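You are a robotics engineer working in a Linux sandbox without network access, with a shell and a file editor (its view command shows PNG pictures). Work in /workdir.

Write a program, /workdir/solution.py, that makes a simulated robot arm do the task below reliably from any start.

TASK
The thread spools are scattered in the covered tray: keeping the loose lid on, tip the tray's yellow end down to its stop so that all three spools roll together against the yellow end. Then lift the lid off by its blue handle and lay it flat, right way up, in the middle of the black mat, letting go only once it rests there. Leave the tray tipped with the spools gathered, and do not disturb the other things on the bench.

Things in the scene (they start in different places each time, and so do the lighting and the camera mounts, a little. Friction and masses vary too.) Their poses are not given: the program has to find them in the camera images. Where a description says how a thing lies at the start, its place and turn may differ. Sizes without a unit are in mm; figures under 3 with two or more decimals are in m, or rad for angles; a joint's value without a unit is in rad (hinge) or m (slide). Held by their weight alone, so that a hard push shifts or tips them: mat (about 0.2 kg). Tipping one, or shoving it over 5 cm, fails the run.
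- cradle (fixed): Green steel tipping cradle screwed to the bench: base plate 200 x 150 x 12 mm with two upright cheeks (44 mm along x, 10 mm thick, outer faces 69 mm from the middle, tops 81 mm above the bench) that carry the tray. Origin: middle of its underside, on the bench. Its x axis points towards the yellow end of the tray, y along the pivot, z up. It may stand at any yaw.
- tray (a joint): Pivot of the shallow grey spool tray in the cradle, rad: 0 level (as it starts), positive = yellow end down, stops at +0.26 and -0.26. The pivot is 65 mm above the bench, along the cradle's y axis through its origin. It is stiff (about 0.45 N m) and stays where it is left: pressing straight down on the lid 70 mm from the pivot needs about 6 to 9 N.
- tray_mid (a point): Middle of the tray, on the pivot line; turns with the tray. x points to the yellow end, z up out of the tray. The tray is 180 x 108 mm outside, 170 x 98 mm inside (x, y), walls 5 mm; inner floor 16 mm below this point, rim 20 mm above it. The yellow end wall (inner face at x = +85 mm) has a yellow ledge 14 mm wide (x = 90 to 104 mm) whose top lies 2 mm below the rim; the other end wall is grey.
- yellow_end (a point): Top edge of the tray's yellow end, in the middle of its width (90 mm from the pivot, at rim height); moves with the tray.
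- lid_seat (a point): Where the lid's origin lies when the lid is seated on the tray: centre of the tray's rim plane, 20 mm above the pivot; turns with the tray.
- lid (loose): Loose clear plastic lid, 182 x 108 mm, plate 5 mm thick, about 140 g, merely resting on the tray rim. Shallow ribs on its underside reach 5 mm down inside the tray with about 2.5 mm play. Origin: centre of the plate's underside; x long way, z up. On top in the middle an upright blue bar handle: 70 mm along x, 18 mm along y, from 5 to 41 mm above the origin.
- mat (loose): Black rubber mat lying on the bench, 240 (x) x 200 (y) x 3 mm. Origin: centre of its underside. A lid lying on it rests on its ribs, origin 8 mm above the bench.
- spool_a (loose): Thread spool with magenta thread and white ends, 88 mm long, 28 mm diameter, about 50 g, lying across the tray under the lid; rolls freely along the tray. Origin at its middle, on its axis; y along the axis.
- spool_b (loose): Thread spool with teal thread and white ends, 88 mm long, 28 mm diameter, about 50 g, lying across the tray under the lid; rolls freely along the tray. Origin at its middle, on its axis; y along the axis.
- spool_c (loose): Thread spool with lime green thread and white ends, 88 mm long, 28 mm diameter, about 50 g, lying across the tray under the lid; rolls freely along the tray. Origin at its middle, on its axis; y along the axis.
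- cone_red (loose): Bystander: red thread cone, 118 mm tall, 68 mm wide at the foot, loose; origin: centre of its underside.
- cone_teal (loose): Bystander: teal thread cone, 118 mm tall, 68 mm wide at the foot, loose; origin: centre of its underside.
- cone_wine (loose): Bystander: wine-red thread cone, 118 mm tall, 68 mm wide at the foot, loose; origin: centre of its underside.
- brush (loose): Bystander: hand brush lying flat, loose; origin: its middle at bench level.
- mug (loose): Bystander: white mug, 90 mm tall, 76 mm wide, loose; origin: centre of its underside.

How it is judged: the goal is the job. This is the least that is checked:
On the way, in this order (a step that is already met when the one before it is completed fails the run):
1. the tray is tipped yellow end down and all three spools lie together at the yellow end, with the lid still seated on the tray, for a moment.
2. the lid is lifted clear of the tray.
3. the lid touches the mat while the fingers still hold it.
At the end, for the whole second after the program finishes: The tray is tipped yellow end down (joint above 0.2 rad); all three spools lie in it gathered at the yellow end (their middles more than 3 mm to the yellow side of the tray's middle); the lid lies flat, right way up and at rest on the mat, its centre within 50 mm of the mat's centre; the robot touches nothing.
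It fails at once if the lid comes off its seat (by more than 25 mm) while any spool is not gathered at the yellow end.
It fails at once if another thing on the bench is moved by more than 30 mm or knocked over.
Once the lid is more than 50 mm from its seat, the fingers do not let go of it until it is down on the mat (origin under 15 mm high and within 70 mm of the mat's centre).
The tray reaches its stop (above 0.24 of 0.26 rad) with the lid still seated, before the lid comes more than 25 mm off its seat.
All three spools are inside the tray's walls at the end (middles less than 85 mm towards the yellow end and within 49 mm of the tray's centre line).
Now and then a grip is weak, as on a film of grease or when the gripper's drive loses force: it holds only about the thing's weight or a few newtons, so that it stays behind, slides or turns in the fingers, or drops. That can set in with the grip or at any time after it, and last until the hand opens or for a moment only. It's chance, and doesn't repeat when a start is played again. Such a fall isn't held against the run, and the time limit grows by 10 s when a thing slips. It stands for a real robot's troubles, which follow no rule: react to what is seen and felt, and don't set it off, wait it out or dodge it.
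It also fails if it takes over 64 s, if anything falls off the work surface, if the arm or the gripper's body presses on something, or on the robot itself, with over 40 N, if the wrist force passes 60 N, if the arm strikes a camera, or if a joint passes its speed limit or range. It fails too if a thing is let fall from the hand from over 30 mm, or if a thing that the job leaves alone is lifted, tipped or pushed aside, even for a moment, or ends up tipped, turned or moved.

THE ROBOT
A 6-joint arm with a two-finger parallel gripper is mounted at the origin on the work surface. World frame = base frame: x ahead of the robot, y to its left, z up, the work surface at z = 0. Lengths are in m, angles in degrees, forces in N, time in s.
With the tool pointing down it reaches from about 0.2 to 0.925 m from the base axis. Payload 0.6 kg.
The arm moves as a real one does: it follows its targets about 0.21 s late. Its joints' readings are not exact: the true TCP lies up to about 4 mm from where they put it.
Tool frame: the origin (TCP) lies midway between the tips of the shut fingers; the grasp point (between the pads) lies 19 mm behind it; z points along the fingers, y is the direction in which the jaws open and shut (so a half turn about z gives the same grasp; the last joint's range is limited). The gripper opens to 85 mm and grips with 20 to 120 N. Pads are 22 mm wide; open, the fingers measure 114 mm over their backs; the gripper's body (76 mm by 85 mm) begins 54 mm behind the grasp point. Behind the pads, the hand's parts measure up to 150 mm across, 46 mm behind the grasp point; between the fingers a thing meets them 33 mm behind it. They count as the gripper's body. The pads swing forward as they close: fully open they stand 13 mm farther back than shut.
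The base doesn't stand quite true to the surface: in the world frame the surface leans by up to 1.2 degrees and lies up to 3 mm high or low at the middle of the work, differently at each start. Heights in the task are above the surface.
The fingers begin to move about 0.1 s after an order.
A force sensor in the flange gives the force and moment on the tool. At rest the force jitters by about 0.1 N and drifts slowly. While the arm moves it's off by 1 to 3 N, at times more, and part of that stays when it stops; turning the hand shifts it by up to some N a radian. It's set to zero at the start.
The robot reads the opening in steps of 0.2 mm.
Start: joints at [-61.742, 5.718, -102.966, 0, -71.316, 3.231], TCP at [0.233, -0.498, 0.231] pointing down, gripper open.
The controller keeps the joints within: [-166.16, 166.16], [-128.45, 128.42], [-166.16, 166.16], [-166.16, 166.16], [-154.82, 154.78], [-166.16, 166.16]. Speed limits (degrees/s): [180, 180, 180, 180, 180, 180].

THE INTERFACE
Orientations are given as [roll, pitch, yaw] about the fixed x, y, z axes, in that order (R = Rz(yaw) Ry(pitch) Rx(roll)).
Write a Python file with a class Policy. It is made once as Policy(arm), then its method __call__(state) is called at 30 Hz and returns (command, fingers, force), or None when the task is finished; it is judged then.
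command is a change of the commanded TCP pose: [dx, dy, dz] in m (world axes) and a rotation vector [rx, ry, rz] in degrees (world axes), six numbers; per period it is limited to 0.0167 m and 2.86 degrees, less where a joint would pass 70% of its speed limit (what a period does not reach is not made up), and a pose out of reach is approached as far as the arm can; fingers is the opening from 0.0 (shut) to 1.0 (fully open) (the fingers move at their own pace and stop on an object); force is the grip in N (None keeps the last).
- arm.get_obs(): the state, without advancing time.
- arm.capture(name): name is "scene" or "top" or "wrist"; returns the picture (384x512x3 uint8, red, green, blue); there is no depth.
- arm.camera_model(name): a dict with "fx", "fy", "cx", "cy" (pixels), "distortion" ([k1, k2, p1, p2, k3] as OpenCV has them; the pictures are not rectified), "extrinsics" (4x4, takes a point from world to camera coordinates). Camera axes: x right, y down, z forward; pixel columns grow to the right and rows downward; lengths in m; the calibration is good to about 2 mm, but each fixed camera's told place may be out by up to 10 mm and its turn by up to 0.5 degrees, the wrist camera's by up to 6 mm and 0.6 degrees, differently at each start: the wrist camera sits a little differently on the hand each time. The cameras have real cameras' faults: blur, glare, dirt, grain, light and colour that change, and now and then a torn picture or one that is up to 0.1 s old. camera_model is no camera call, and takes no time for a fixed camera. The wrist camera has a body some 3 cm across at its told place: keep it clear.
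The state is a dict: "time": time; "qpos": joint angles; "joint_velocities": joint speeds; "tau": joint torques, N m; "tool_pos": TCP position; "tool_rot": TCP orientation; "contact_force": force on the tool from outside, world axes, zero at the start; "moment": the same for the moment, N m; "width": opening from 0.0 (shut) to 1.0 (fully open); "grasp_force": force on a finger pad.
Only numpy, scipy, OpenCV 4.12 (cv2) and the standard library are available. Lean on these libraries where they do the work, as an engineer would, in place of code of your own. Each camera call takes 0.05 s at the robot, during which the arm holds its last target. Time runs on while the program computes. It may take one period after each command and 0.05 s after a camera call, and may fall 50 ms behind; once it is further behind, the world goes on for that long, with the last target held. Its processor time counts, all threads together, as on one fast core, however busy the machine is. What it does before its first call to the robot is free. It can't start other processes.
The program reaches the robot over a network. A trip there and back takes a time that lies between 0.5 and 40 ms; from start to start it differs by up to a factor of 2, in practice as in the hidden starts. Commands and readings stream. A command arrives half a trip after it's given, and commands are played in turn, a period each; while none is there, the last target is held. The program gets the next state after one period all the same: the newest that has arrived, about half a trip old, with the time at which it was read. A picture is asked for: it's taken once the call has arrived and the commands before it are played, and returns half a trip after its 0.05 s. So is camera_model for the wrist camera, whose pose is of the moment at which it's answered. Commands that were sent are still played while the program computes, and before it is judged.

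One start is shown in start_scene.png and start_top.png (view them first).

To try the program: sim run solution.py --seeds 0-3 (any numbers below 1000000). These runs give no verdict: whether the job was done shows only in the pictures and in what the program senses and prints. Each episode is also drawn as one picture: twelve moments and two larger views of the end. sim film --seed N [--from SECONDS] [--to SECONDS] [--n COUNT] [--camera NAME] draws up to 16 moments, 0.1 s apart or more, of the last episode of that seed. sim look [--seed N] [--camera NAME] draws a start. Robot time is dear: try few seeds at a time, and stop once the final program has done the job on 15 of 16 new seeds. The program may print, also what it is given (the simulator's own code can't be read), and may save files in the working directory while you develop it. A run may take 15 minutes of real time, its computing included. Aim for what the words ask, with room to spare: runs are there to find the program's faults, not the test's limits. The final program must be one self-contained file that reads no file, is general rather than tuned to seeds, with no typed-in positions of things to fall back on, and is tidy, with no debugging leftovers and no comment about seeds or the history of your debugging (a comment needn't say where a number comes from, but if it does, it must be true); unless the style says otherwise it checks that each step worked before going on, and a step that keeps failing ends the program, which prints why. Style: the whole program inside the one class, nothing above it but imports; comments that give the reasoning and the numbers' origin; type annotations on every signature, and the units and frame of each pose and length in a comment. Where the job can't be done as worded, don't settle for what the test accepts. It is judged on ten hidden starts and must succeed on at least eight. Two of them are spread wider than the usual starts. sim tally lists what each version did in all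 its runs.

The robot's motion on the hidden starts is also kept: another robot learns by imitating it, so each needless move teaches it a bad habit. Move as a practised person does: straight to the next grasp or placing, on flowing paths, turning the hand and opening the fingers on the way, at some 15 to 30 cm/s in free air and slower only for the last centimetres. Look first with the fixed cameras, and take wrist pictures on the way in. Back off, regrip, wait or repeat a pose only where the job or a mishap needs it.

View /workdir/start_scene.png

View /workdir/start_top.png

```bash
cd /workdir; ls -la; sim --help; sim run --help; sim look --help; sim film --help; python3 -V; nproc
```

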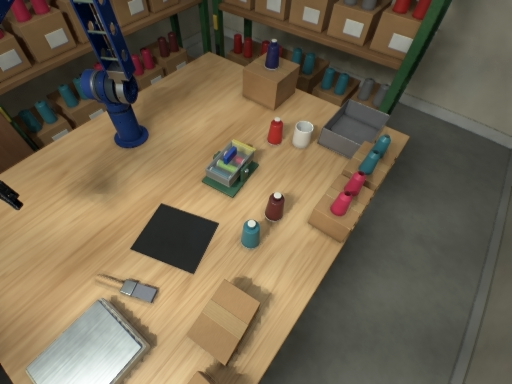

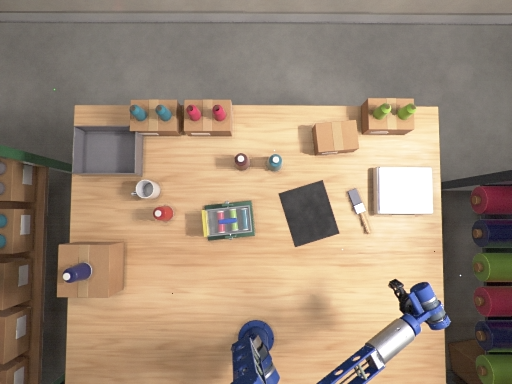

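```text
total 500
drwxr-xr-x  3 agent agent   4096 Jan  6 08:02 .
drwxr-xr-x 23 root  root    4096 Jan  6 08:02 ..
drwxr-xr-x  2 agent agent   4096 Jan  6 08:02 pics
-rw-r--r--  1 agent agent 249421 Jan  1  1970 start_scene.png
-rw-r--r--  1 agent agent 248682 Jan  1  1970 start_top.png
usage: sim [-h] {run,look,film,tally} ...

positional arguments:
  {run,look,film,tally}

options:
  -h, --help            show this help message and exit
usage: sim run [-h] [--seeds SEEDS] [--film] program

positional arguments:
  program

options:
  -h, --help     show this help message and exit
  --seeds SEEDS
  --film
usage: sim look [-h] [--seed SEED] [--camera CAMERA]

options:
  -h, --help       show this help message and exit
  --seed SEED
  --camera CAMERA
usage: sim film [-h] [--seed SEED] [--from START] [--to STOP] [--n N]
                [--camera CAMERA]

options:
  -h, --help       show this help message and exit
  --seed SEED
  --from START
  --to STOP
  --n N
  --camera CAMERA
Python 3.13.15
4
```

```bash
cd /workdir; for s in 0 1 2 3; do sim look --seed $s --camera top; done; sim look --seed 0 --camera wrist; sim look --seed 1; ls pics; sim tally; python3 -c "import cv2,scipy,numpy;print(cv2.__version__,scipy.__version__,numpy.__version__)"; pip list 2>/dev/null
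```

```text
picture: /workdir/pics/look_1.png
picture: /workdir/pics/look_2.png
picture: /workdir/pics/look_3.png
picture: /workdir/pics/look_4.png
picture: /workdir/pics/look_5.png
picture: /workdir/pics/look_6.png
look_1.png
look_2.png
look_3.png
look_4.png
look_5.png
look_6.png
no runs yet
4.12.0 1.16.1 2.3.5
```

```bash
cd /workdir; python3 -c "
import cv2,numpy as np
ims=[cv2.imread(f'pics/look_{i}.png') for i in range(1,7)]
print([i.shape for i in ims])
cv2.imwrite('m.png',np.vstack([np.hstack(ims[:3]),np.hstack(ims[3:])]))"
```

View /workdir/m.png

```text
[(384, 512, 3), (384, 512, 3), (384, 512, 3), (384, 512, 3), (384, 512, 3), (384, 512, 3)]
```

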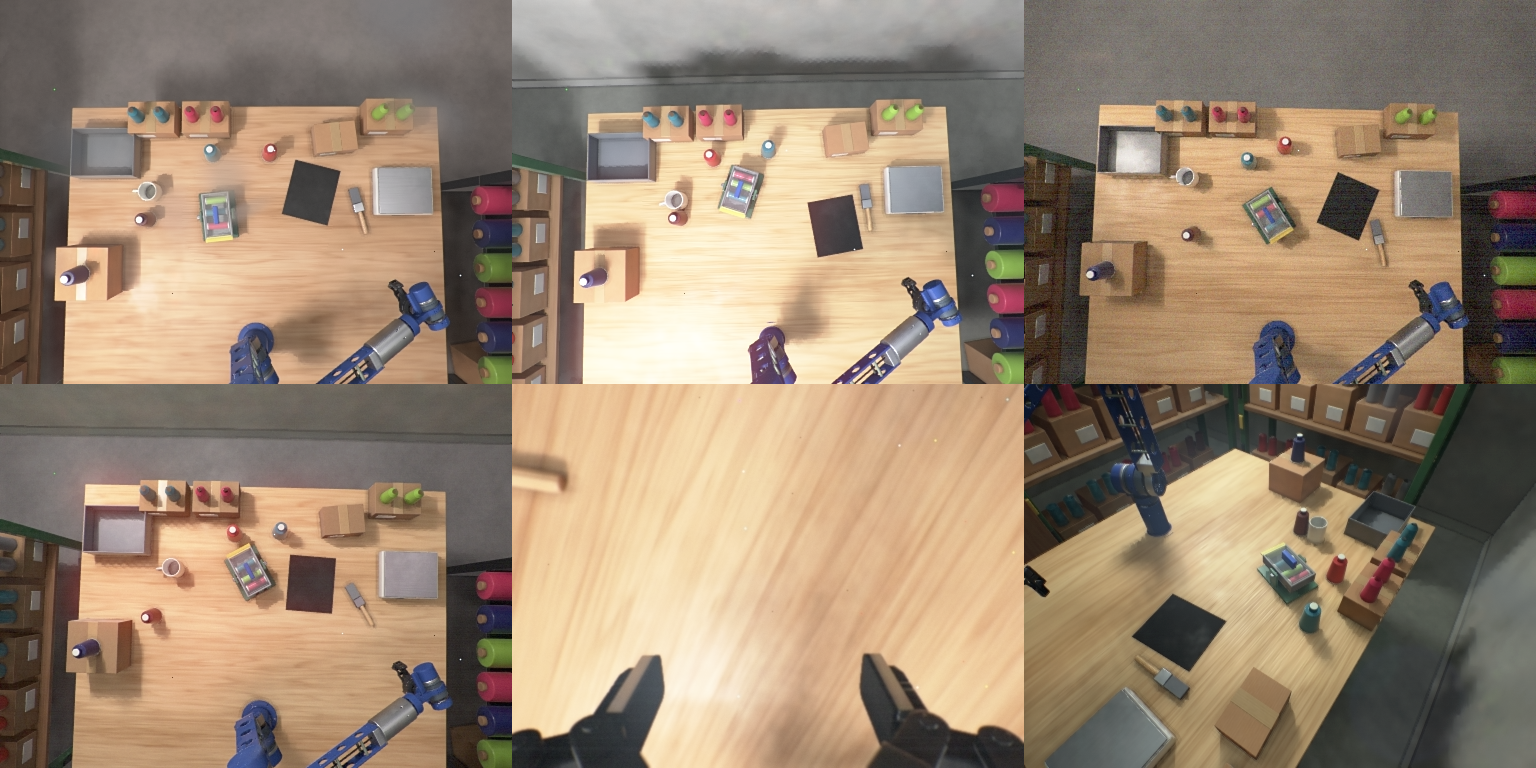

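```bash
cd /workdir; mkdir -p d; cat > probe.py <<'E'
import numpy as np, pickle, os, time
class Policy:
    def __init__(s, arm): s.arm=arm; s.n=0
    def __call__(s, st):
        d={'st':st}
        for c in ('top','scene','wrist'):
            d[c]=(s.arm.capture(c), s.arm.camera_model(c))
        np.set_printoptions(precision=4,suppress=True)
        print(st)
        for c in ('top','scene','wrist'): print(c,d[c][1])
        pickle.dump(d,open(f'd/p_{time.time_ns()}.pkl','wb'))
        return None
E
sim run probe.py --seeds 0-1; ls d
```

```text
seed 0: ran (1.54 s)
  peaks (forces smoothed over 0.04 s; joint_speed as a share of its limit): {'wrist_N': 0.02, 'joint_speed': 0.0}
  printed:
    {'time': 0.0, 'qpos': array([ -61.743 ,    5.7468, -102.9647,    0.0043,  -71.3194,    3.2279]), 'joint_velocities': array([ 0.036 , -0.022 , -0.0467, -0.0128, -0.0702,  0.0098]), 'tau': array([ -0.1018, -16.6331,  14.8663,  -0.4687,   0.0291,   0.0044]), 'tool_pos': array([ 0.2327, -0.4983,  0.231 ]), 'tool_rot': array([-179.9976,    0.031 ,  -64.9723]), 'contact_force': array([0., 0., 0.]), 'moment': array([-0.    , -0.0005,  0.0003]), 'grasp_force': 0.0, 'width': 0.9990632318501169}
    top {'fx': 347.904, 'fy': 347.456, 'cx': 258.196, 'cy': 191.476, 'distortion': array([-0.0541,  0.0611, -0.001 , -0.0001, -0.0206]), 'extrinsics': array([[-0.0102, -0.9999, -0.01  , -0.006 ],
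           [-0.9975,  0.0109, -0.07  ,  0.6261],
           [ 0.0701,  0.0092, -0.9975,  1.4406],
           [ 0.    ,  0.    ,  0.    ,  1.    ]])}
    scene {'fx': 260.848, 'fy': 259.776, 'cx': 240.532, 'cy': 197.212, 'distortion': array([ 0.023, -0.038,  0.   ,  0.   ,  0.   ]), 'extrinsics': array([[ 0.7724,  0.6351,  0.0077, -0.4691],
           [ 0.514 , -0.6179, -0.595 , -0.2648],
           [-0.3732,  0.4635, -0.8037,  1.2181],
           [ 0.    ,  0.    ,  0.    ,  1.    ]])}
    wrist {'fx': 345.92, 'fy': 345.76, 'cx': 256.3, 'cy': 191.82, 'distortion': array([-0.028 ,  0.0185,  0.    ,  0.    ,  0.    ]), 'extrinsics': array([[-0.9066, -0.422 ,  0.0007, -0.0042],
           [-0.3984,  0.8564,  0.3285,  0.4779],
           [-0.1393,  0.2975, -0.9445,  0.5604],
           [ 0.    ,  0.    ,  0.    ,  1.    ]])}
seed 1: ran (1.59 s)
  peaks (forces smoothed over 0.04 s; joint_speed as a share of its limit): {'wrist_N': 0.02, 'joint_speed': 0.0}
  printed:
    {'time': 0.0, 'qpos': array([ -61.7423,    5.7484, -102.967 ,    0.0019,  -71.3188,    3.2323]), 'joint_velocities': array([ 0.0039,  0.017 , -0.0137,  0.019 ,  0.0509,  0.07  ]), 'tau': array([  0.2504, -16.7202,  14.8495,  -0.4286,   0.0353,   0.0102]), 'tool_pos': array([ 0.2327, -0.4983,  0.231 ]), 'tool_rot': array([179.9999,   0.0342, -64.9753]), 'contact_force': array([0., 0., 0.]), 'moment': array([0.0059, 0.0039, 0.0022]), 'grasp_force': 0.0, 'width': 0.9990632318501169}
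    top {'fx': 347.904, 'fy': 347.456, 'cx': 258.196, 'cy': 191.476, 'distortion': array([-0.0541,  0.0611, -0.001 , -0.0001, -0.0206]), 'extrinsics': array([[-0.0204, -0.9998, -0.0031,  0.0192],
           [-0.9979,  0.0206, -0.0611,  0.6148],
           [ 0.0611,  0.0019, -0.9981,  1.4634],
           [ 0.    ,  0.    ,  0.    ,  1.    ]])}
    scene {'fx': 260.848, 'fy': 259.776, 'cx': 240.532, 'cy': 197.212, 'distortion': array([ 0.023, -0.038,  0.   ,  0.   ,  0.   ]), 'extrinsics': array([[ 0.7863,  0.6178, -0.0075, -0.4838],
           [ 0.4769, -0.6146, -0.6284, -0.2441],
           [-0.3928,  0.4905, -0.7779,  1.206 ],
           [ 0.    ,  0.    ,  0.    ,  1.    ]])}
    wrist {'fx': 345.92, 'fy': 345.76, 'cx': 256.3, 'cy': 191.82, 'distortion': array([-0.028 ,  0.0185,  0.    ,  0.    ,  0.    ]), 'extrinsics': array([[-0.9066, -0.422 ,  0.0008, -0.0042],
           [-0.3984,  0.8564,  0.3285,  0.4779],
           [-0.1393,  0.2975, -0.9445,  0.5604],
           [ 0.    ,  0.    ,  0.    ,  1.    ]])}
2 run
p_1799222635321852312.pkl
p_1799222635700167148.pkl
```

```bash
cd /workdir; mkdir -p looks; for s in $(seq 0 23); do f=$(sim look --seed $s --camera top | awk '{print $2}'); cp $f looks/top_$s.png; done; python3 -c "
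import cv2,numpy as np
ims=[cv2.resize(cv2.imread(f'looks/top_{i}.png')[110:290,130:400],None,fx=1.5,fy=1.5,interpolation=cv2.INTER_CUBIC) for i in range(24)]
cv2.imwrite('m.png',np.vstack([np.hstack(ims[i:i+4]) for i in range(0,24,4)]))"
```

View /workdir/m.png

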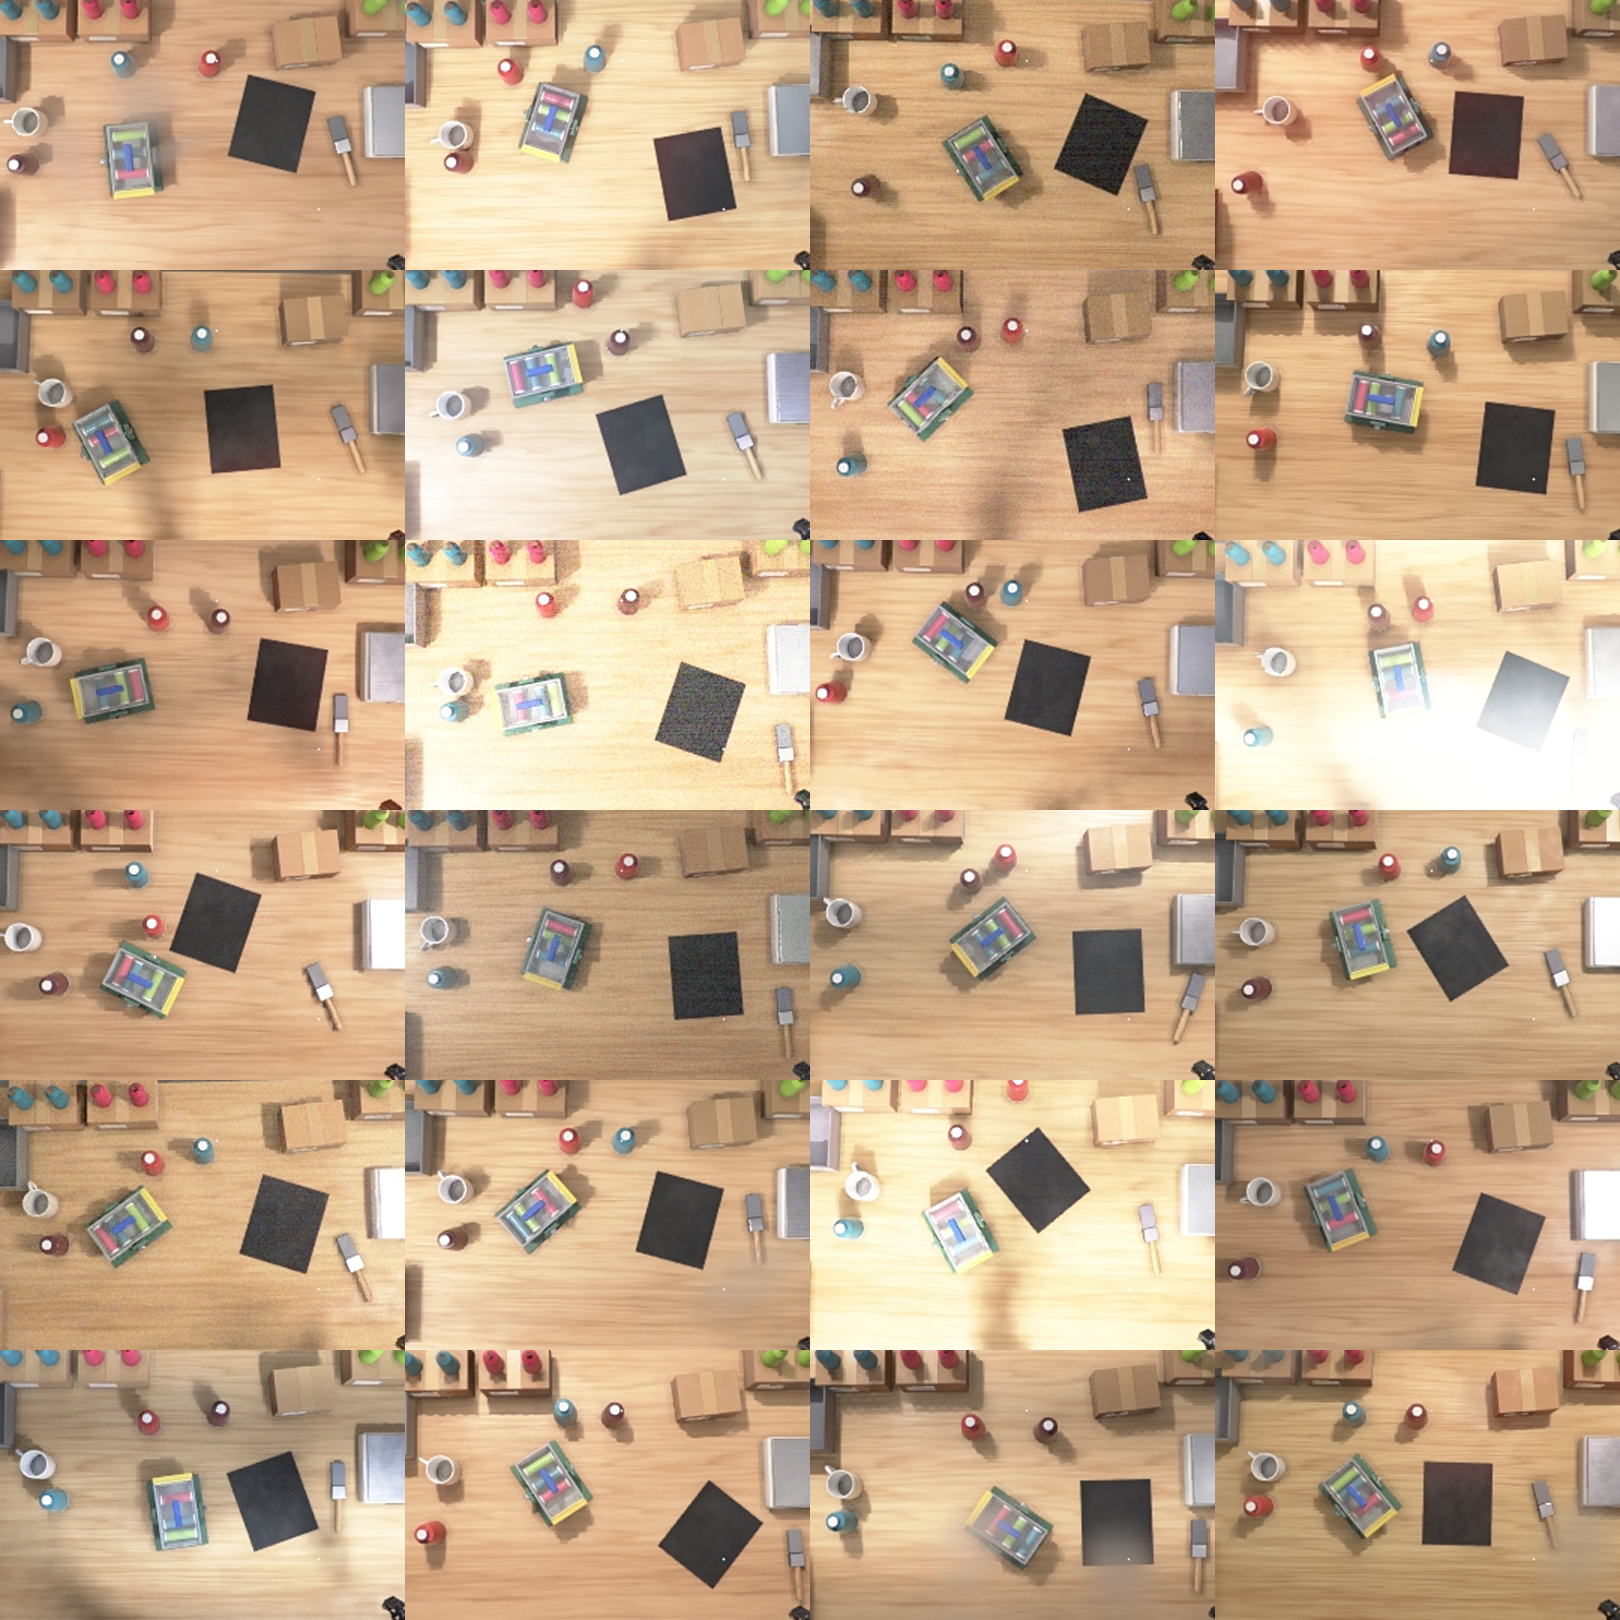

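```bash
cd /workdir; rm d/*; cat > probe.py <<'E'
import numpy as np, pickle, os, time
class Policy:
    def __init__(s, arm): s.arm=arm; s.n=0
    def __call__(s, st):
        d={'st':st}
        for c in ('top','scene','wrist'):
            d[c]=(s.arm.capture(c), s.arm.camera_model(c))
        pickle.dump(d,open(f'd/p_{time.time_ns()}.pkl','wb'))
        return None
E
sim run probe.py --seeds 0-23 | grep -c ran; python3 -c "
import cv2,numpy as np,pickle,glob
D=[pickle.load(open(f,'rb')) for f in sorted(glob.glob('d/p_*'))]
L=[cv2.imread(f'looks/top_{i}.png')[...,::-1].astype(float) for i in range(24)]
for d in D:
  s=int(np.argmin([np.abs(cv2.blur(l-d['top'][0],(9,9))).mean() for l in L])); print(s,end=' '); pickle.dump(d,open(f'd/s{s}.pkl','wb'))
D=[pickle.load(open(f'd/s{s}.pkl','rb')) for s in range(24)]
ims=[cv2.resize(d['scene'][0][110:290,100:370,::-1],None,fx=1.5,fy=1.5,interpolation=cv2.INTER_CUBIC) for d in D]
cv2.imwrite('m.png',np.vstack([np.hstack(ims[i:i+4]) for i in range(0,24,4)]))
ims=[d['wrist'][0][230:,60:460,::-1] for d in D]
cv2.imwrite('m2.png',np.vstack([np.hstack(ims[i:i+4]) for i in range(0,24,4)]))
"
```

View /workdir/m.png

View /workdir/m2.png

```text
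24
0 1 2 3 5 4 6 7 8 9 11 10 12 13 15 14 17 16 18 19 20 21 22 23
```

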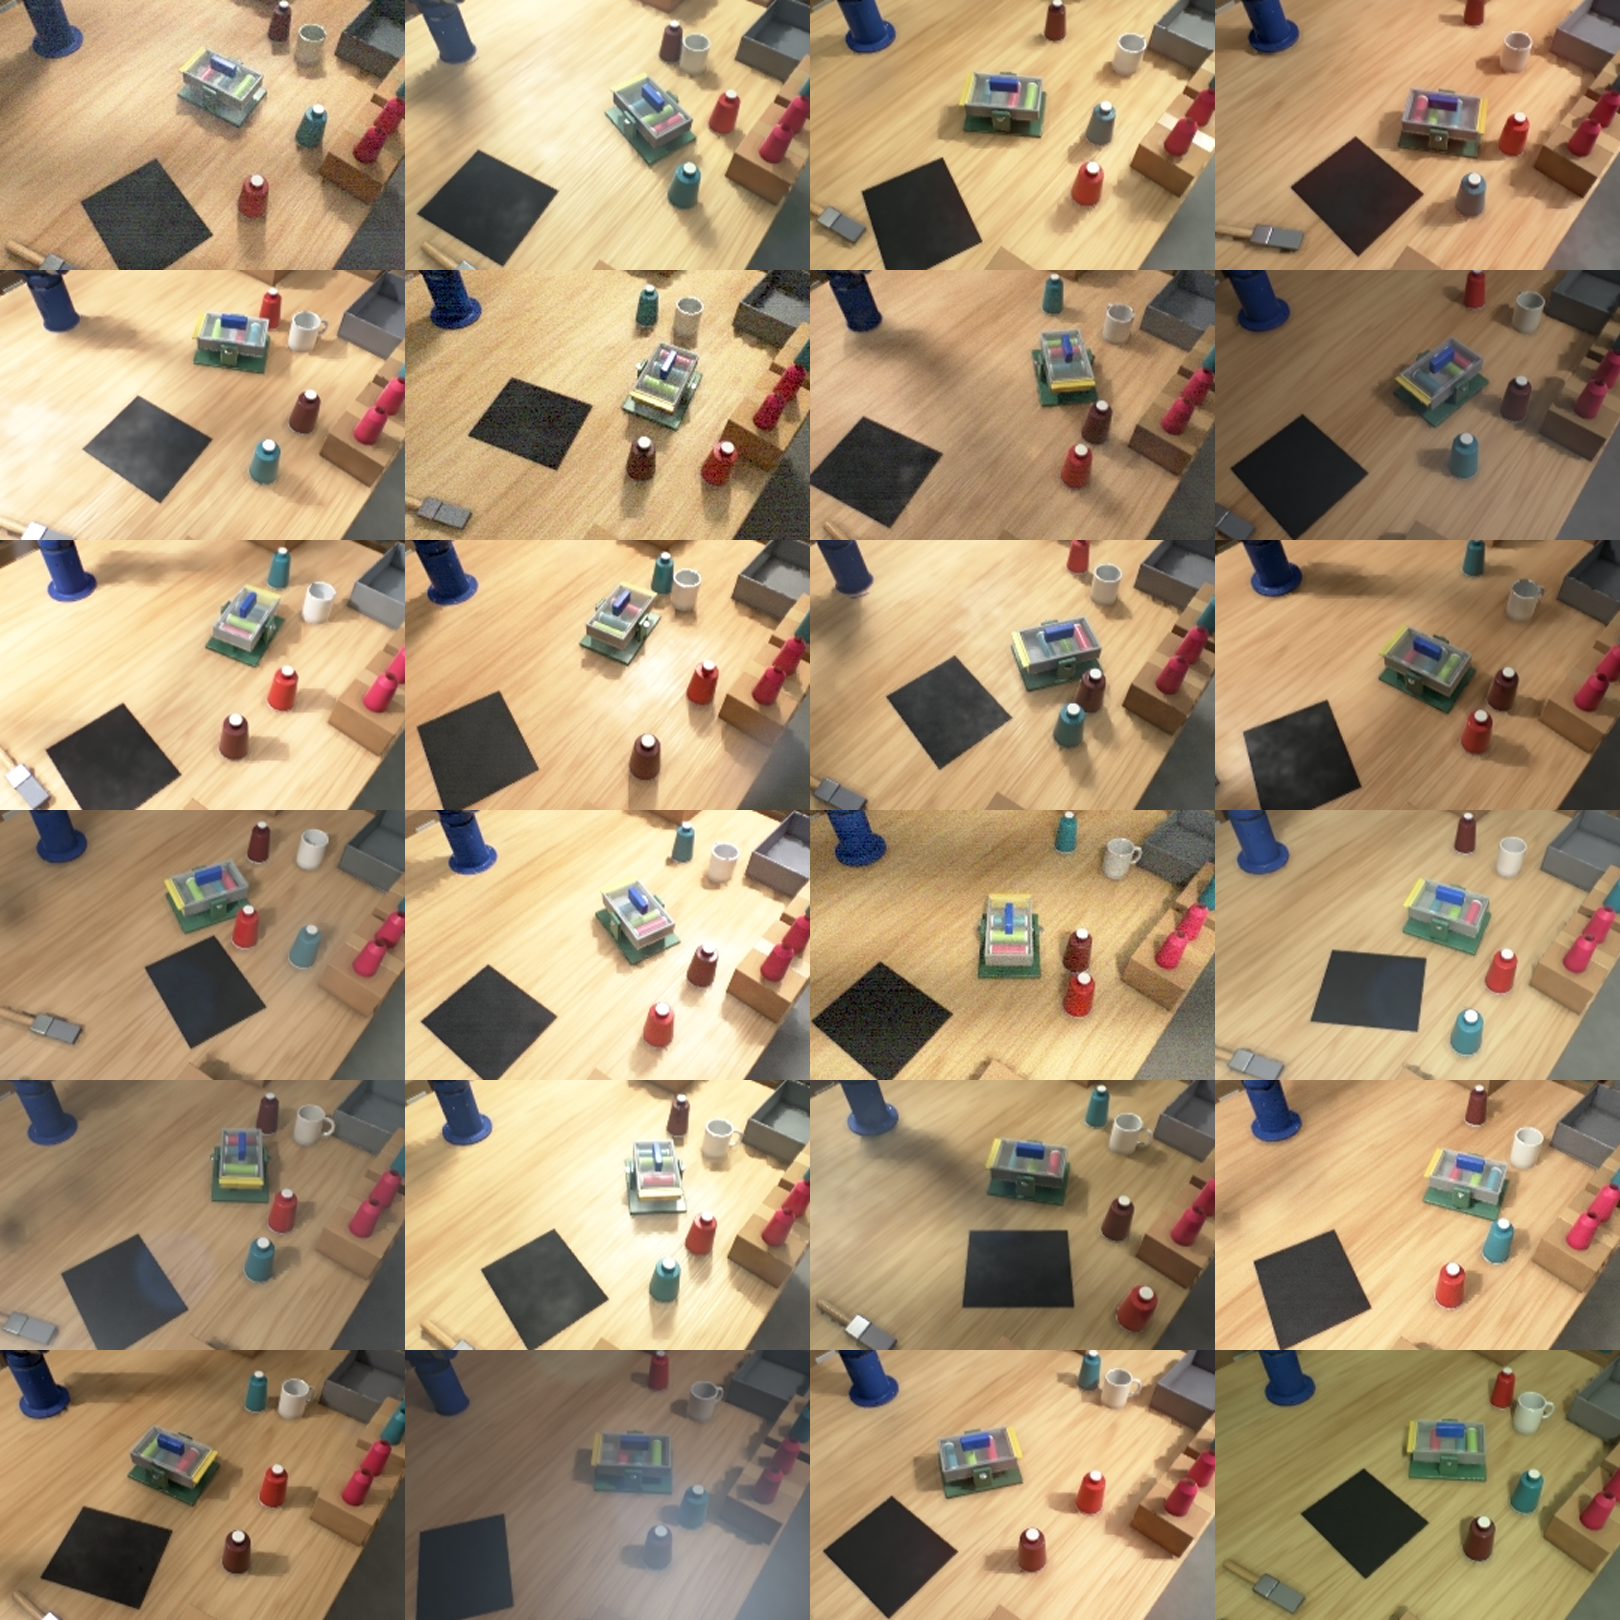

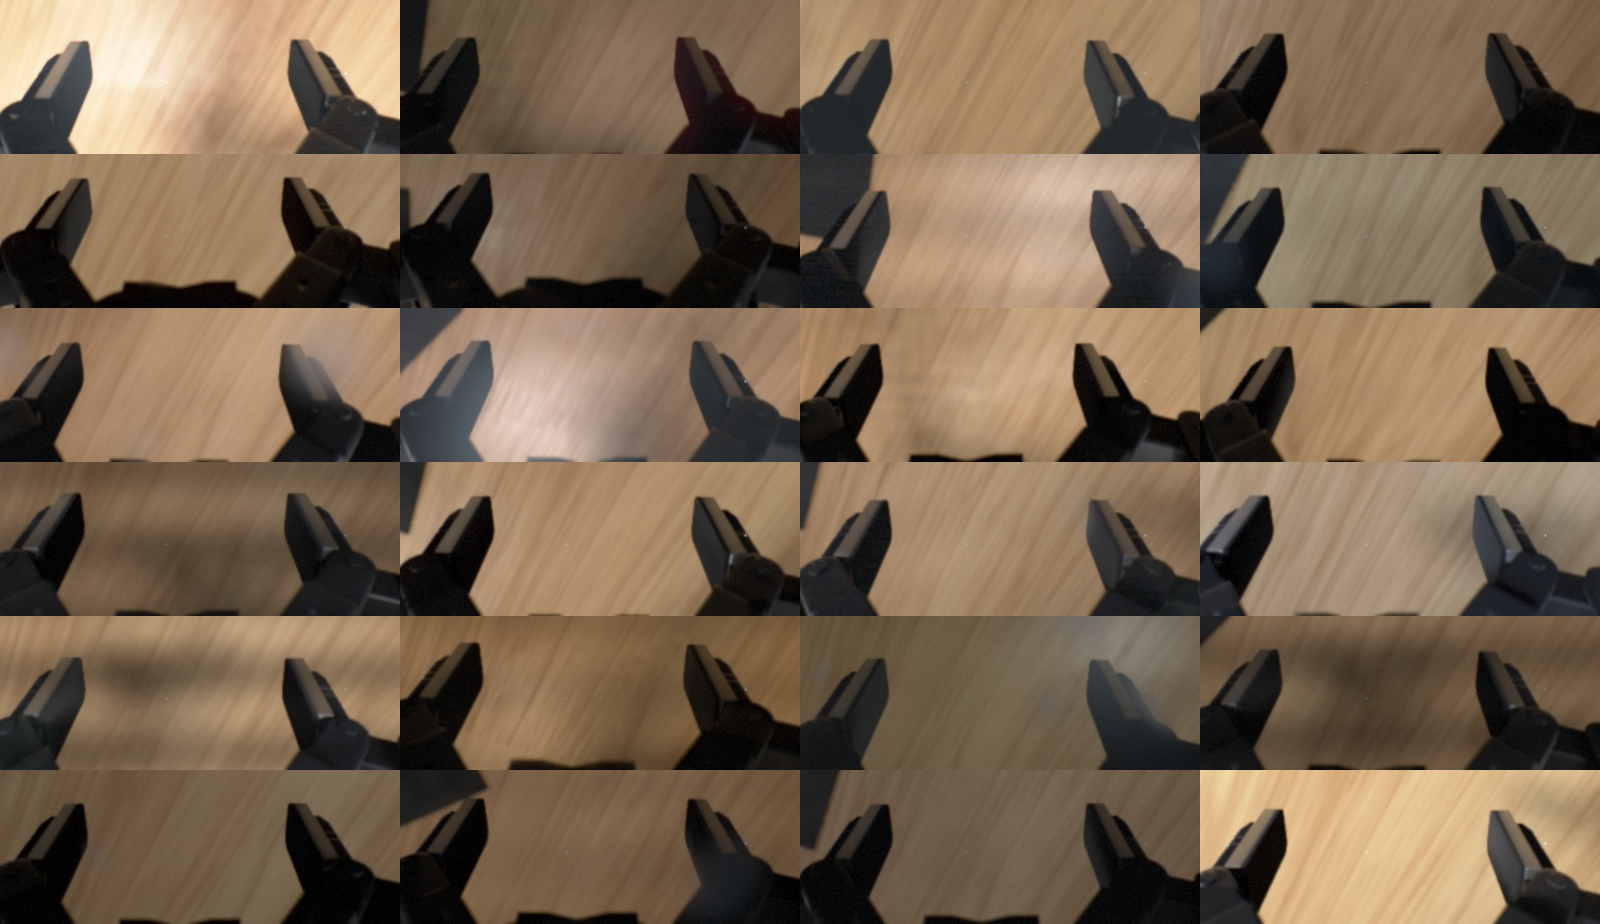

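```bash
cd /workdir; cat > det.py <<'E'
import numpy as np, cv2, pickle, time, itertools
from scipy.spatial.transform import Rotation as Rot
cv2.setNumThreads(1)
def project(cam, P):
    E=cam['extrinsics']; p=P@E[:3,:3].T+E[:3,3]
    x,y=p[...,0]/p[...,2],p[...,1]/p[...,2]; r2=np.minimum(x*x+y*y,2.0)
    k1,k2,p1,p2,k3=cam['distortion']; g=1+r2*(k1+r2*(k2+r2*k3))
    return np.stack([cam['fx']*(x*g+2*p1*x*y+p2*(r2+2*x*x))+cam['cx'],cam['fy']*(y*g+p1*(r2+2*y*y)+2*p2*x*y)+cam['cy']],-1)
CELL=0.004
gx,gy=np.meshgrid(np.arange(0,1.05,CELL),np.arange(-0.8,0.8,CELL))
reach=(np.hypot(gx,gy)>0.25)&(np.hypot(gx,gy)<0.87)&(gx>0.17)&(abs(gy)<0.62)
def ortho(img,cam,z):
    uv=project(cam,np.stack([gx,gy,np.full_like(gx,z)],-1)).astype(np.float32)
    return cv2.remap(img.astype(np.float32),uv,None,cv2.INTER_LINEAR,borderMode=cv2.BORDER_REPLICATE)
def chroma(rgb):
    r,g,b=np.moveaxis(rgb,-1,0); return np.stack([b-(r+g)/2,g-r],-1).astype(np.float32)
def box(lo,hi): return np.array(list(itertools.product(*zip(lo,hi))))/1000
WOOD=(215,170,120)
CRADLE=[(box((-100,-75,0),(100,75,12)),(50,105,80)),(box((-90,-54,45),(90,54,90)),(140,142,135)),(box((87,-54,78),(104,54,84)),(225,205,70)),(box((-35,-9,90),(35,9,126)),(50,75,190))]
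MAT=[(box((-120,-100,0),(120,100,3)),(30,30,30))]
def draw(parts,eye,xy,yaw,z,n):
    t=np.full((2*n+1,2*n+1,3),WOOD,np.uint8); R=Rot.from_euler('z',yaw).as_matrix()
    for c,col in parts:
        P=c@R.T+[*xy,0]; q=eye[:2]+(P[:,:2]-eye[:2])*((z-eye[2])/(P[:,2:]-eye[2]))
        cv2.fillConvexPoly(t,cv2.convexHull(np.round(((q-xy)/CELL+n)*16).astype(np.int32)),col,cv2.LINE_AA,4)
    return t.astype(np.float32)
def find(views,parts,z,n,feat,cue,yaws,k):
    maps=[ortho(i,c,z) for i,c in views]; eyes=[np.linalg.inv(c['extrinsics'])[:3,3] for i,c in views]
    hint=sum(cue(m) for m in maps)*reach; F=[feat(m) for m in maps]; out=[]; s=10
    for _ in range(k):
        r,c=np.unravel_index(hint.argmax(),hint.shape); xy=np.array([gx[r,c],gy[r,c]]); hv=hint[r,c]
        hint[np.hypot(gx-xy[0],gy-xy[1])<0.1]=0
        pat=[cv2.getRectSubPix(f,(2*(n+s)+1,)*2,(float(c),float(r))) if f.ndim==2 else np.dstack([cv2.getRectSubPix(f[...,j].copy(),(2*(n+s)+1,)*2,(float(c),float(r))) for j in range(2)]) for f in F]
        def sc(y):
            res=[cv2.minMaxLoc(cv2.matchTemplate(p,feat(draw(parts,e,xy,y,z,n)),cv2.TM_CCOEFF_NORMED)) for p,e in zip(pat,eyes)]
            return np.array([q[1] for q in res]),np.array([xy+(np.array(q[3])-s)*CELL for q in res])
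        y=max(yaws,key=lambda y:sc(y)[0].sum())
        y=max(y+np.radians(np.arange(-8,9,2)),key=lambda y:sc(y)[0].sum())
        a,p=sc(y); out.append((a,p,y,sc(y+np.pi)[0],hv))
    return out
def bluecue(m):
    b=m[...,2]-np.maximum(m[...,0],m[...,1]); return cv2.dilate(np.maximum(cv2.GaussianBlur(b,(0,0),2)-cv2.GaussianBlur(b,(0,0),8),0),np.ones((7,7)))
def darkcue(m):
    l=np.log(m[...,0]+20); return np.maximum(cv2.blur(l,(75,75))-cv2.blur(l,(45,45)),0)
if __name__=='__main__':
  np.set_printoptions(precision=3,suppress=True,linewidth=200)
  for s in range(24):
    d=pickle.load(open(f'd/s{s}.pkl','rb')); V=[d['top'],d['scene']]; t=time.process_time()
    o=find(V,CRADLE,0.105,32,chroma,bluecue,np.radians(np.arange(0,360,15)),3)
    m=find(V,MAT,0.003,42,lambda a:np.log(a[...,0]+20),darkcue,np.radians(np.arange(0,180,15)),2)
    t=time.process_time()-t
    print(s,'%.2f'%t,'C',o[0][0],o[0][3],o[0][1].mean(0),(o[0][1][0]-o[0][1][1])*1e3,round(np.degrees(o[0][2])),[(round(float(q[0].mean()),2),round(float(q[4]))) for q in o])
    print('     M',m[0][0],m[0][1].mean(0),(m[0][1][0]-m[0][1][1])*1e3,round(np.degrees(m[0][2])),[(round(float(q[0].mean()),2),round(float(q[4]),2)) for q in m])
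E
python3 det.py
```

```text
0 0.43 C [0.828 0.88 ] [0.745 0.802] [0.518 0.16 ] [20. -8.] 186 [(0.85, 93), (0.52, 87), (0.17, 87)]
     M [0.971 0.971] [ 0.616 -0.236] [16.  0.] 165 [(0.97, 0.88), (0.65, 0.51)]
1 0.34 C [0.795 0.844] [0.712 0.755] [0.622 0.126] [-12.  20.] 161 [(0.82, 119), (0.04, 88), (0.32, 81)]
     M [0.934 0.94 ] [ 0.47  -0.278] [-12.  20.] 9 [(0.94, 0.99), (0.65, 0.56)]
2 0.33 C [0.869 0.882] [0.808 0.818] [0.518 0.046] [12. -4.] 214 [(0.88, 114), (0.44, 96), (0.1, 89)]
     M [0.948 0.926] [ 0.568 -0.296] [ 8. -8.] 157 [(0.94, 1.14), (0.71, 0.59)]
3 0.34 C [0.849 0.863] [0.766 0.801] [0.618 0.05 ] [ 4. -4.] 30 [(0.86, 111), (0.22, 110), (0.27, 83)]
     M [0.947 0.925] [ 0.578 -0.216] [-4. -8.] -4 [(0.94, 1.05), (0.67, 0.5)]
4 0.33 C [0.843 0.834] [0.764 0.782] [0.476 0.248] [16.  0.] 208 [(0.84, 118), (0.47, 94), (0.21, 87)]
     M [0.94  0.959] [ 0.522 -0.13 ] [12.  4.] 6 [(0.95, 0.97), (0.68, 0.53)]
5 0.35 C [0.853 0.781] [0.777 0.715] [0.666 0.14 ] [4. 8.] 283 [(0.82, 87), (0.31, 69), (0.43, 67)]
     M [0.966 0.962] [ 0.464 -0.136] [0. 8.] 15 [(0.96, 0.99), (0.62, 0.53)]
6 0.34 C [0.869 0.851] [0.78  0.701] [0.61  0.196] [-4. -8.] 315 [(0.86, 119), (0.58, 92), (0.19, 78)]
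     M [0.967 0.966] [ 0.428 -0.306] [ 0. -4.] 11 [(0.97, 1.08), (0.65, 0.58)]
7 0.33 C [0.854 0.909] [0.768 0.843] [0.59  0.082] [ 12. -12.] 261 [(0.88, 104), (0.35, 84), (0.29, 78)]
     M [0.955 0.956] [ 0.474 -0.292] [12. -8.] -6 [(0.96, 1.07), (0.66, 0.63)]
8 0.32 C [0.875 0.807] [0.768 0.731] [0.538 0.19 ] [-12.  12.] 103 [(0.84, 117), (0.35, 83), (0.0, 82)]
     M [0.959 0.95 ] [ 0.566 -0.298] [-12.  -4.] 171 [(0.95, 1.12), (0.63, 0.55)]
9 0.32 C [0.516 0.439] [0.44  0.446] [ 0.41  -0.512] [-20.  24.] 180 [(0.48, 93), (0.76, 93), (0.19, 87)]
     M [0.965 0.976] [ 0.476 -0.296] [16.  0.] 159 [(0.97, 0.89), (0.6, 0.43)]
10 0.32 C [0.843 0.843] [0.748 0.81 ] [0.656 0.132] [ 0. -8.] 234 [(0.84, 117), (0.22, 96), (0.17, 87)]
     M [0.958 0.962] [ 0.53  -0.142] [-4. -4.] 167 [(0.96, 1.03), (0.63, 0.53)]
11 0.32 C [0.592 0.913] [0.641 0.815] [0.564 0.028] [-8.  8.] 191 [(0.75, 95), (0.2, 76), (0.07, 73)]
     M [0.742 0.91 ] [ 0.506 -0.326] [-4.  4.] 158 [(0.83, 0.64), (0.6, 0.46)]
12 0.32 C [0.815 0.887] [0.732 0.789] [0.492 0.128] [-8. 16.] 244 [(0.85, 121), (0.49, 78), (0.32, 68)]
     M [0.945 0.898] [ 0.654 -0.074] [-4. 12.] 161 [(0.92, 0.95), (0.58, 0.42)]
13 0.31 C [0.869 0.801] [0.8   0.737] [0.576 0.122] [16.  4.] 159 [(0.84, 104), (0.37, 98), (0.44, 77)]
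     M [0.969 0.963] [ 0.496 -0.306] [16. 12.] 4 [(0.97, 1.04), (0.68, 0.6)]
14 0.31 C [0.845 0.842] [0.764 0.71 ] [0.58  0.022] [0. 4.] 129 [(0.84, 125), (0.17, 88), (0.39, 84)]
     M [0.98  0.947] [ 0.494 -0.312] [4. 0.] 4 [(0.96, 1.09), (0.71, 0.63)]
15 0.31 C [0.862 0.913] [0.761 0.834] [0.59 0.14] [-4.  8.] 197 [(0.89, 130), (0.45, 85), (0.09, 83)]
     M [0.968 0.96 ] [ 0.57  -0.132] [-4.  8.] 32 [(0.96, 0.88), (0.7, 0.46)]
16 0.32 C [0.86  0.844] [0.759 0.663] [0.572 0.192] [-16.  -8.] 304 [(0.85, 105), (0.49, 85), (0.25, 73)]
     M [0.972 0.965] [ 0.568 -0.252] [-16. -16.] 161 [(0.97, 0.83), (0.6, 0.39)]
17 0.31 C [0.845 0.681] [0.779 0.655] [0.584 0.184] [-16.   8.] 313 [(0.76, 93), (0.21, 77), (0.34, 75)]
     M [0.967 0.961] [ 0.566 -0.218] [-20.  12.] 165 [(0.96, 1.0), (0.6, 0.46)]
18 0.31 C [0.796 0.895] [0.752 0.835] [0.516 0.13 ] [-8.  4.] 210 [(0.85, 108), (0.53, 74), (0.28, 73)]
     M [0.94  0.908] [ 0.674 -0.088] [-4.  8.] 41 [(0.92, 0.9), (0.44, 0.4)]
19 0.31 C [0.851 0.891] [0.774 0.831] [0.602 0.182] [20.  4.] 203 [(0.87, 122), (0.08, 96), (0.34, 92)]
     M [0.964 0.968] [ 0.514 -0.272] [20.  8.] 159 [(0.97, 0.88), (0.68, 0.42)]
20 0.31 C [0.881 0.901] [0.81 0.82] [0.496 0.02 ] [-8. -8.] 9 [(0.89, 112), (0.16, 82), (0.44, 77)]
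     M [0.954 0.957] [ 0.53 -0.26] [-4. -8.] 19 [(0.96, 1.05), (0.63, 0.51)]
21 0.31 C [0.866 0.839] [0.777 0.804] [0.608 0.118] [16.  4.] 212 [(0.85, 86), (0.09, 64), (0.35, 61)]
     M [0.974 0.967] [ 0.448 -0.338] [16. 12.] 141 [(0.97, 0.76), (0.66, 0.36)]
22 0.31 C [0.832 0.885] [0.768 0.832] [ 0.462 -0.002] [ 4. -4.] 54 [(0.86, 117), (0.58, 90), (0.3, 82)]
     M [0.911 0.962] [ 0.472 -0.308] [ 8. -8.] 2 [(0.94, 1.1), (0.74, 0.61)]
23 0.31 C [0.865 0.916] [0.785 0.868] [0.534 0.134] [ 4. -4.] 221 [(0.89, 117), (0.46, 76), (0.25, 74)]
     M [0.961 0.963] [ 0.516 -0.148] [ 0. -8.] -2 [(0.96, 1.09), (0.71, 0.62)]
```

```bash
cd /workdir; python3 - <<'E'
src=open('det.py').read().split("if __name__")[0]
src+='''
from scipy.interpolate import BSpline
def pose(p=(0,0,0),rv=(0,0,0)):
    T=np.eye(4); T[:3,:3]=Rot.from_rotvec(rv).as_matrix(); T[:3,3]=p; return T
class Policy:
    def __init__(s,arm): s.arm=arm; s.job=s.run(); s.log=[]; s.pics=[]; s.v=0; s.open=1.0; s.ph='start'
    def __call__(s,st):
        s.st=st
        try:
            r=next(s.job); s.log.append((st,s.T.copy(),s.ph)); return r
        except StopIteration:
            pickle.dump((s.log,s.pics),open('d/m_%d.pkl'%time.time_ns(),'wb')); return None
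    def pic(s,tag):
        t0=s.st['time']; im=s.arm.capture('wrist'); o=s.arm.get_obs(); cam=s.arm.camera_model('wrist'); o2=s.arm.get_obs()
        s.pics.append((tag,im,cam,s.st,o,o2)); print(tag,t0,o['time'],o2['time'])
    def step(s,T):
        c=np.r_[T[:3,3]-s.T[:3,3],Rot.from_matrix(T[:3,:3]@s.T[:3,:3].T).as_rotvec(degrees=True)]; s.T=T; return c,s.open,50
    def sweep(s,poses,speed,end=0.0):
        T0=s.T; pts=np.array([np.r_[T[:3,3],Rot.from_matrix(T[:3,:3]@T0[:3,:3].T).as_rotvec()] for T in [T0,*poses]])
        k=min(2,len(poses)); path=BSpline(np.r_[[0]*k,np.linspace(0,1,len(pts)-k+1),[1]*k],pts,k)(np.linspace(0,1,200))
        d=np.diff(path,axis=0); arc=np.r_[0,np.cumsum(np.maximum(np.linalg.norm(d[:,:3],axis=1),0.22*np.linalg.norm(d[:,3:],axis=1)))]
        a=0
        while a<arc[-1]:
            s.v=min(speed,s.v+0.7/30,np.sqrt(end**2+2*0.5*(arc[-1]-a))); a+=s.v/30
            q=np.array([np.interp(a,arc,c) for c in path.T]); T=pose(q[:3],q[3:]); T[:3,:3]=T[:3,:3]@T0[:3,:3]; yield s.step(T)
    def hold(s,n):
        for _ in range(n): yield s.step(s.T)
    def run(s):
        V=[(s.arm.capture(c),s.arm.camera_model(c)) for c in('top','scene')]; s.pic('start')
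        o=max(find(V,CRADLE,0.105,32,chroma,bluecue,np.radians(np.arange(0,360,15)),3),key=lambda q:q[0].sum())
        xy=o[1].mean(0); yaw=o[2]; print(xy,np.degrees(yaw))
        s.T=pose(s.st['tool_pos'],Rot.from_euler('xyz',s.st['tool_rot'],degrees=True).as_rotvec())
        C=pose((*xy,0.065),(0,0,yaw)); flip=np.cos(yaw-np.radians(-50))<0; print('camera on grey side',flip)
        G=pose(rv=(0,0,np.pi*flip))@pose(rv=(np.pi,0,0))
        H=lambda th,x,z: C@pose(rv=(0,th,0))@pose((x,0,z))@G
        s.open=0.56; s.ph='fly'
        yield from s.sweep([H(0,0.068,0.17),H(0,0.068,0.10)],0.28,0.1); s.pic('a')
        yield from s.sweep([H(0,0.068,0.06)],0.12,0.08); s.pic('b')
        yield from s.sweep([H(0,0.068,0.04)],0.1,0.03); s.pic('c'); s.ph='touch'
        f0=s.st['contact_force'].copy(); z=0.04
        while s.st['contact_force'][2]-f0[2]<4 and z>0.0:
            z-=0.001; yield s.step(H(0,0.068,z))
        zc=s.st['tool_pos'][2]-0.065; print('contact',zc,z); s.ph='tip'; th=0
        while s.st['contact_force'][2]-f0[2]<15 and th<0.45:
            th+=0.008 if th<0.2 else 0.004; z=min(zc,z+0.0003); yield s.step(H(th,0.068,z))
        print('th',th); s.ph='dwell'
        yield from s.hold(10); s.pic('stop'); yield from s.hold(10); s.ph='slide'; s.v=0
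        yield from s.sweep([H(0.26,0.068,zc+0.008),H(0.26,0.03,zc+0.008)],0.12,0.08); s.pic('slide')
        yield from s.sweep([H(0.26,0.0,zc+0.008)],0.12); yield from s.hold(12); s.pic('grasp')
'''
open('probe2.py','w').write(src)
E
sim run probe2.py --seeds 0,6 || sim run probe2.py --seeds 5-6
```

```text
seed 0: ran (10.19 s, 0.23 s of it while the program computed)
  peaks (forces smoothed over 0.04 s; joint_speed as a share of its limit): {'wrist_N': 39.82, 'joint_speed': 0.23}
  printed:
    start 0.0 0.2083 0.2333
    [0.518 0.16 ] 186.0
    camera on grey side True
    a 3.2667 3.3417 3.3667
    b 3.7333 3.8167 3.8417
    c 4.075 4.15 4.175
    contact 0.028121544446845517 0.020999999999999984
    th 0.32800000000000024
    stop 7.0417 7.1167 7.1417
    slide 7.9417 8.025 8.05
    grasp 8.7833 8.8583 8.8833
seed 6: ran (10.98 s, 0.33 s of it while the program computed)
  peaks (forces smoothed over 0.04 s; joint_speed as a share of its limit): {'wrist_N': 19.72, 'joint_speed': 0.19}
  printed:
    start 0.0 0.2333 0.2667
    [0.61  0.196] 315.0
    camera on grey side False
    a 3.6917 3.775 3.8083
    b 4.175 4.2667 4.3
    c 4.5333 4.6167 4.65
    contact 0.025451988539977974 0.01699999999999998
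    th 0.34400000000000025
    stop 7.7833 7.8667 7.9
    slide 8.7 8.7833 8.8167
    grasp 9.55 9.6333 9.6667
seed 0 drawn, picture: /workdir/pics/film_28_0.png
seed 6 drawn, picture: /workdir/pics/film_28_6.png
2 run
```

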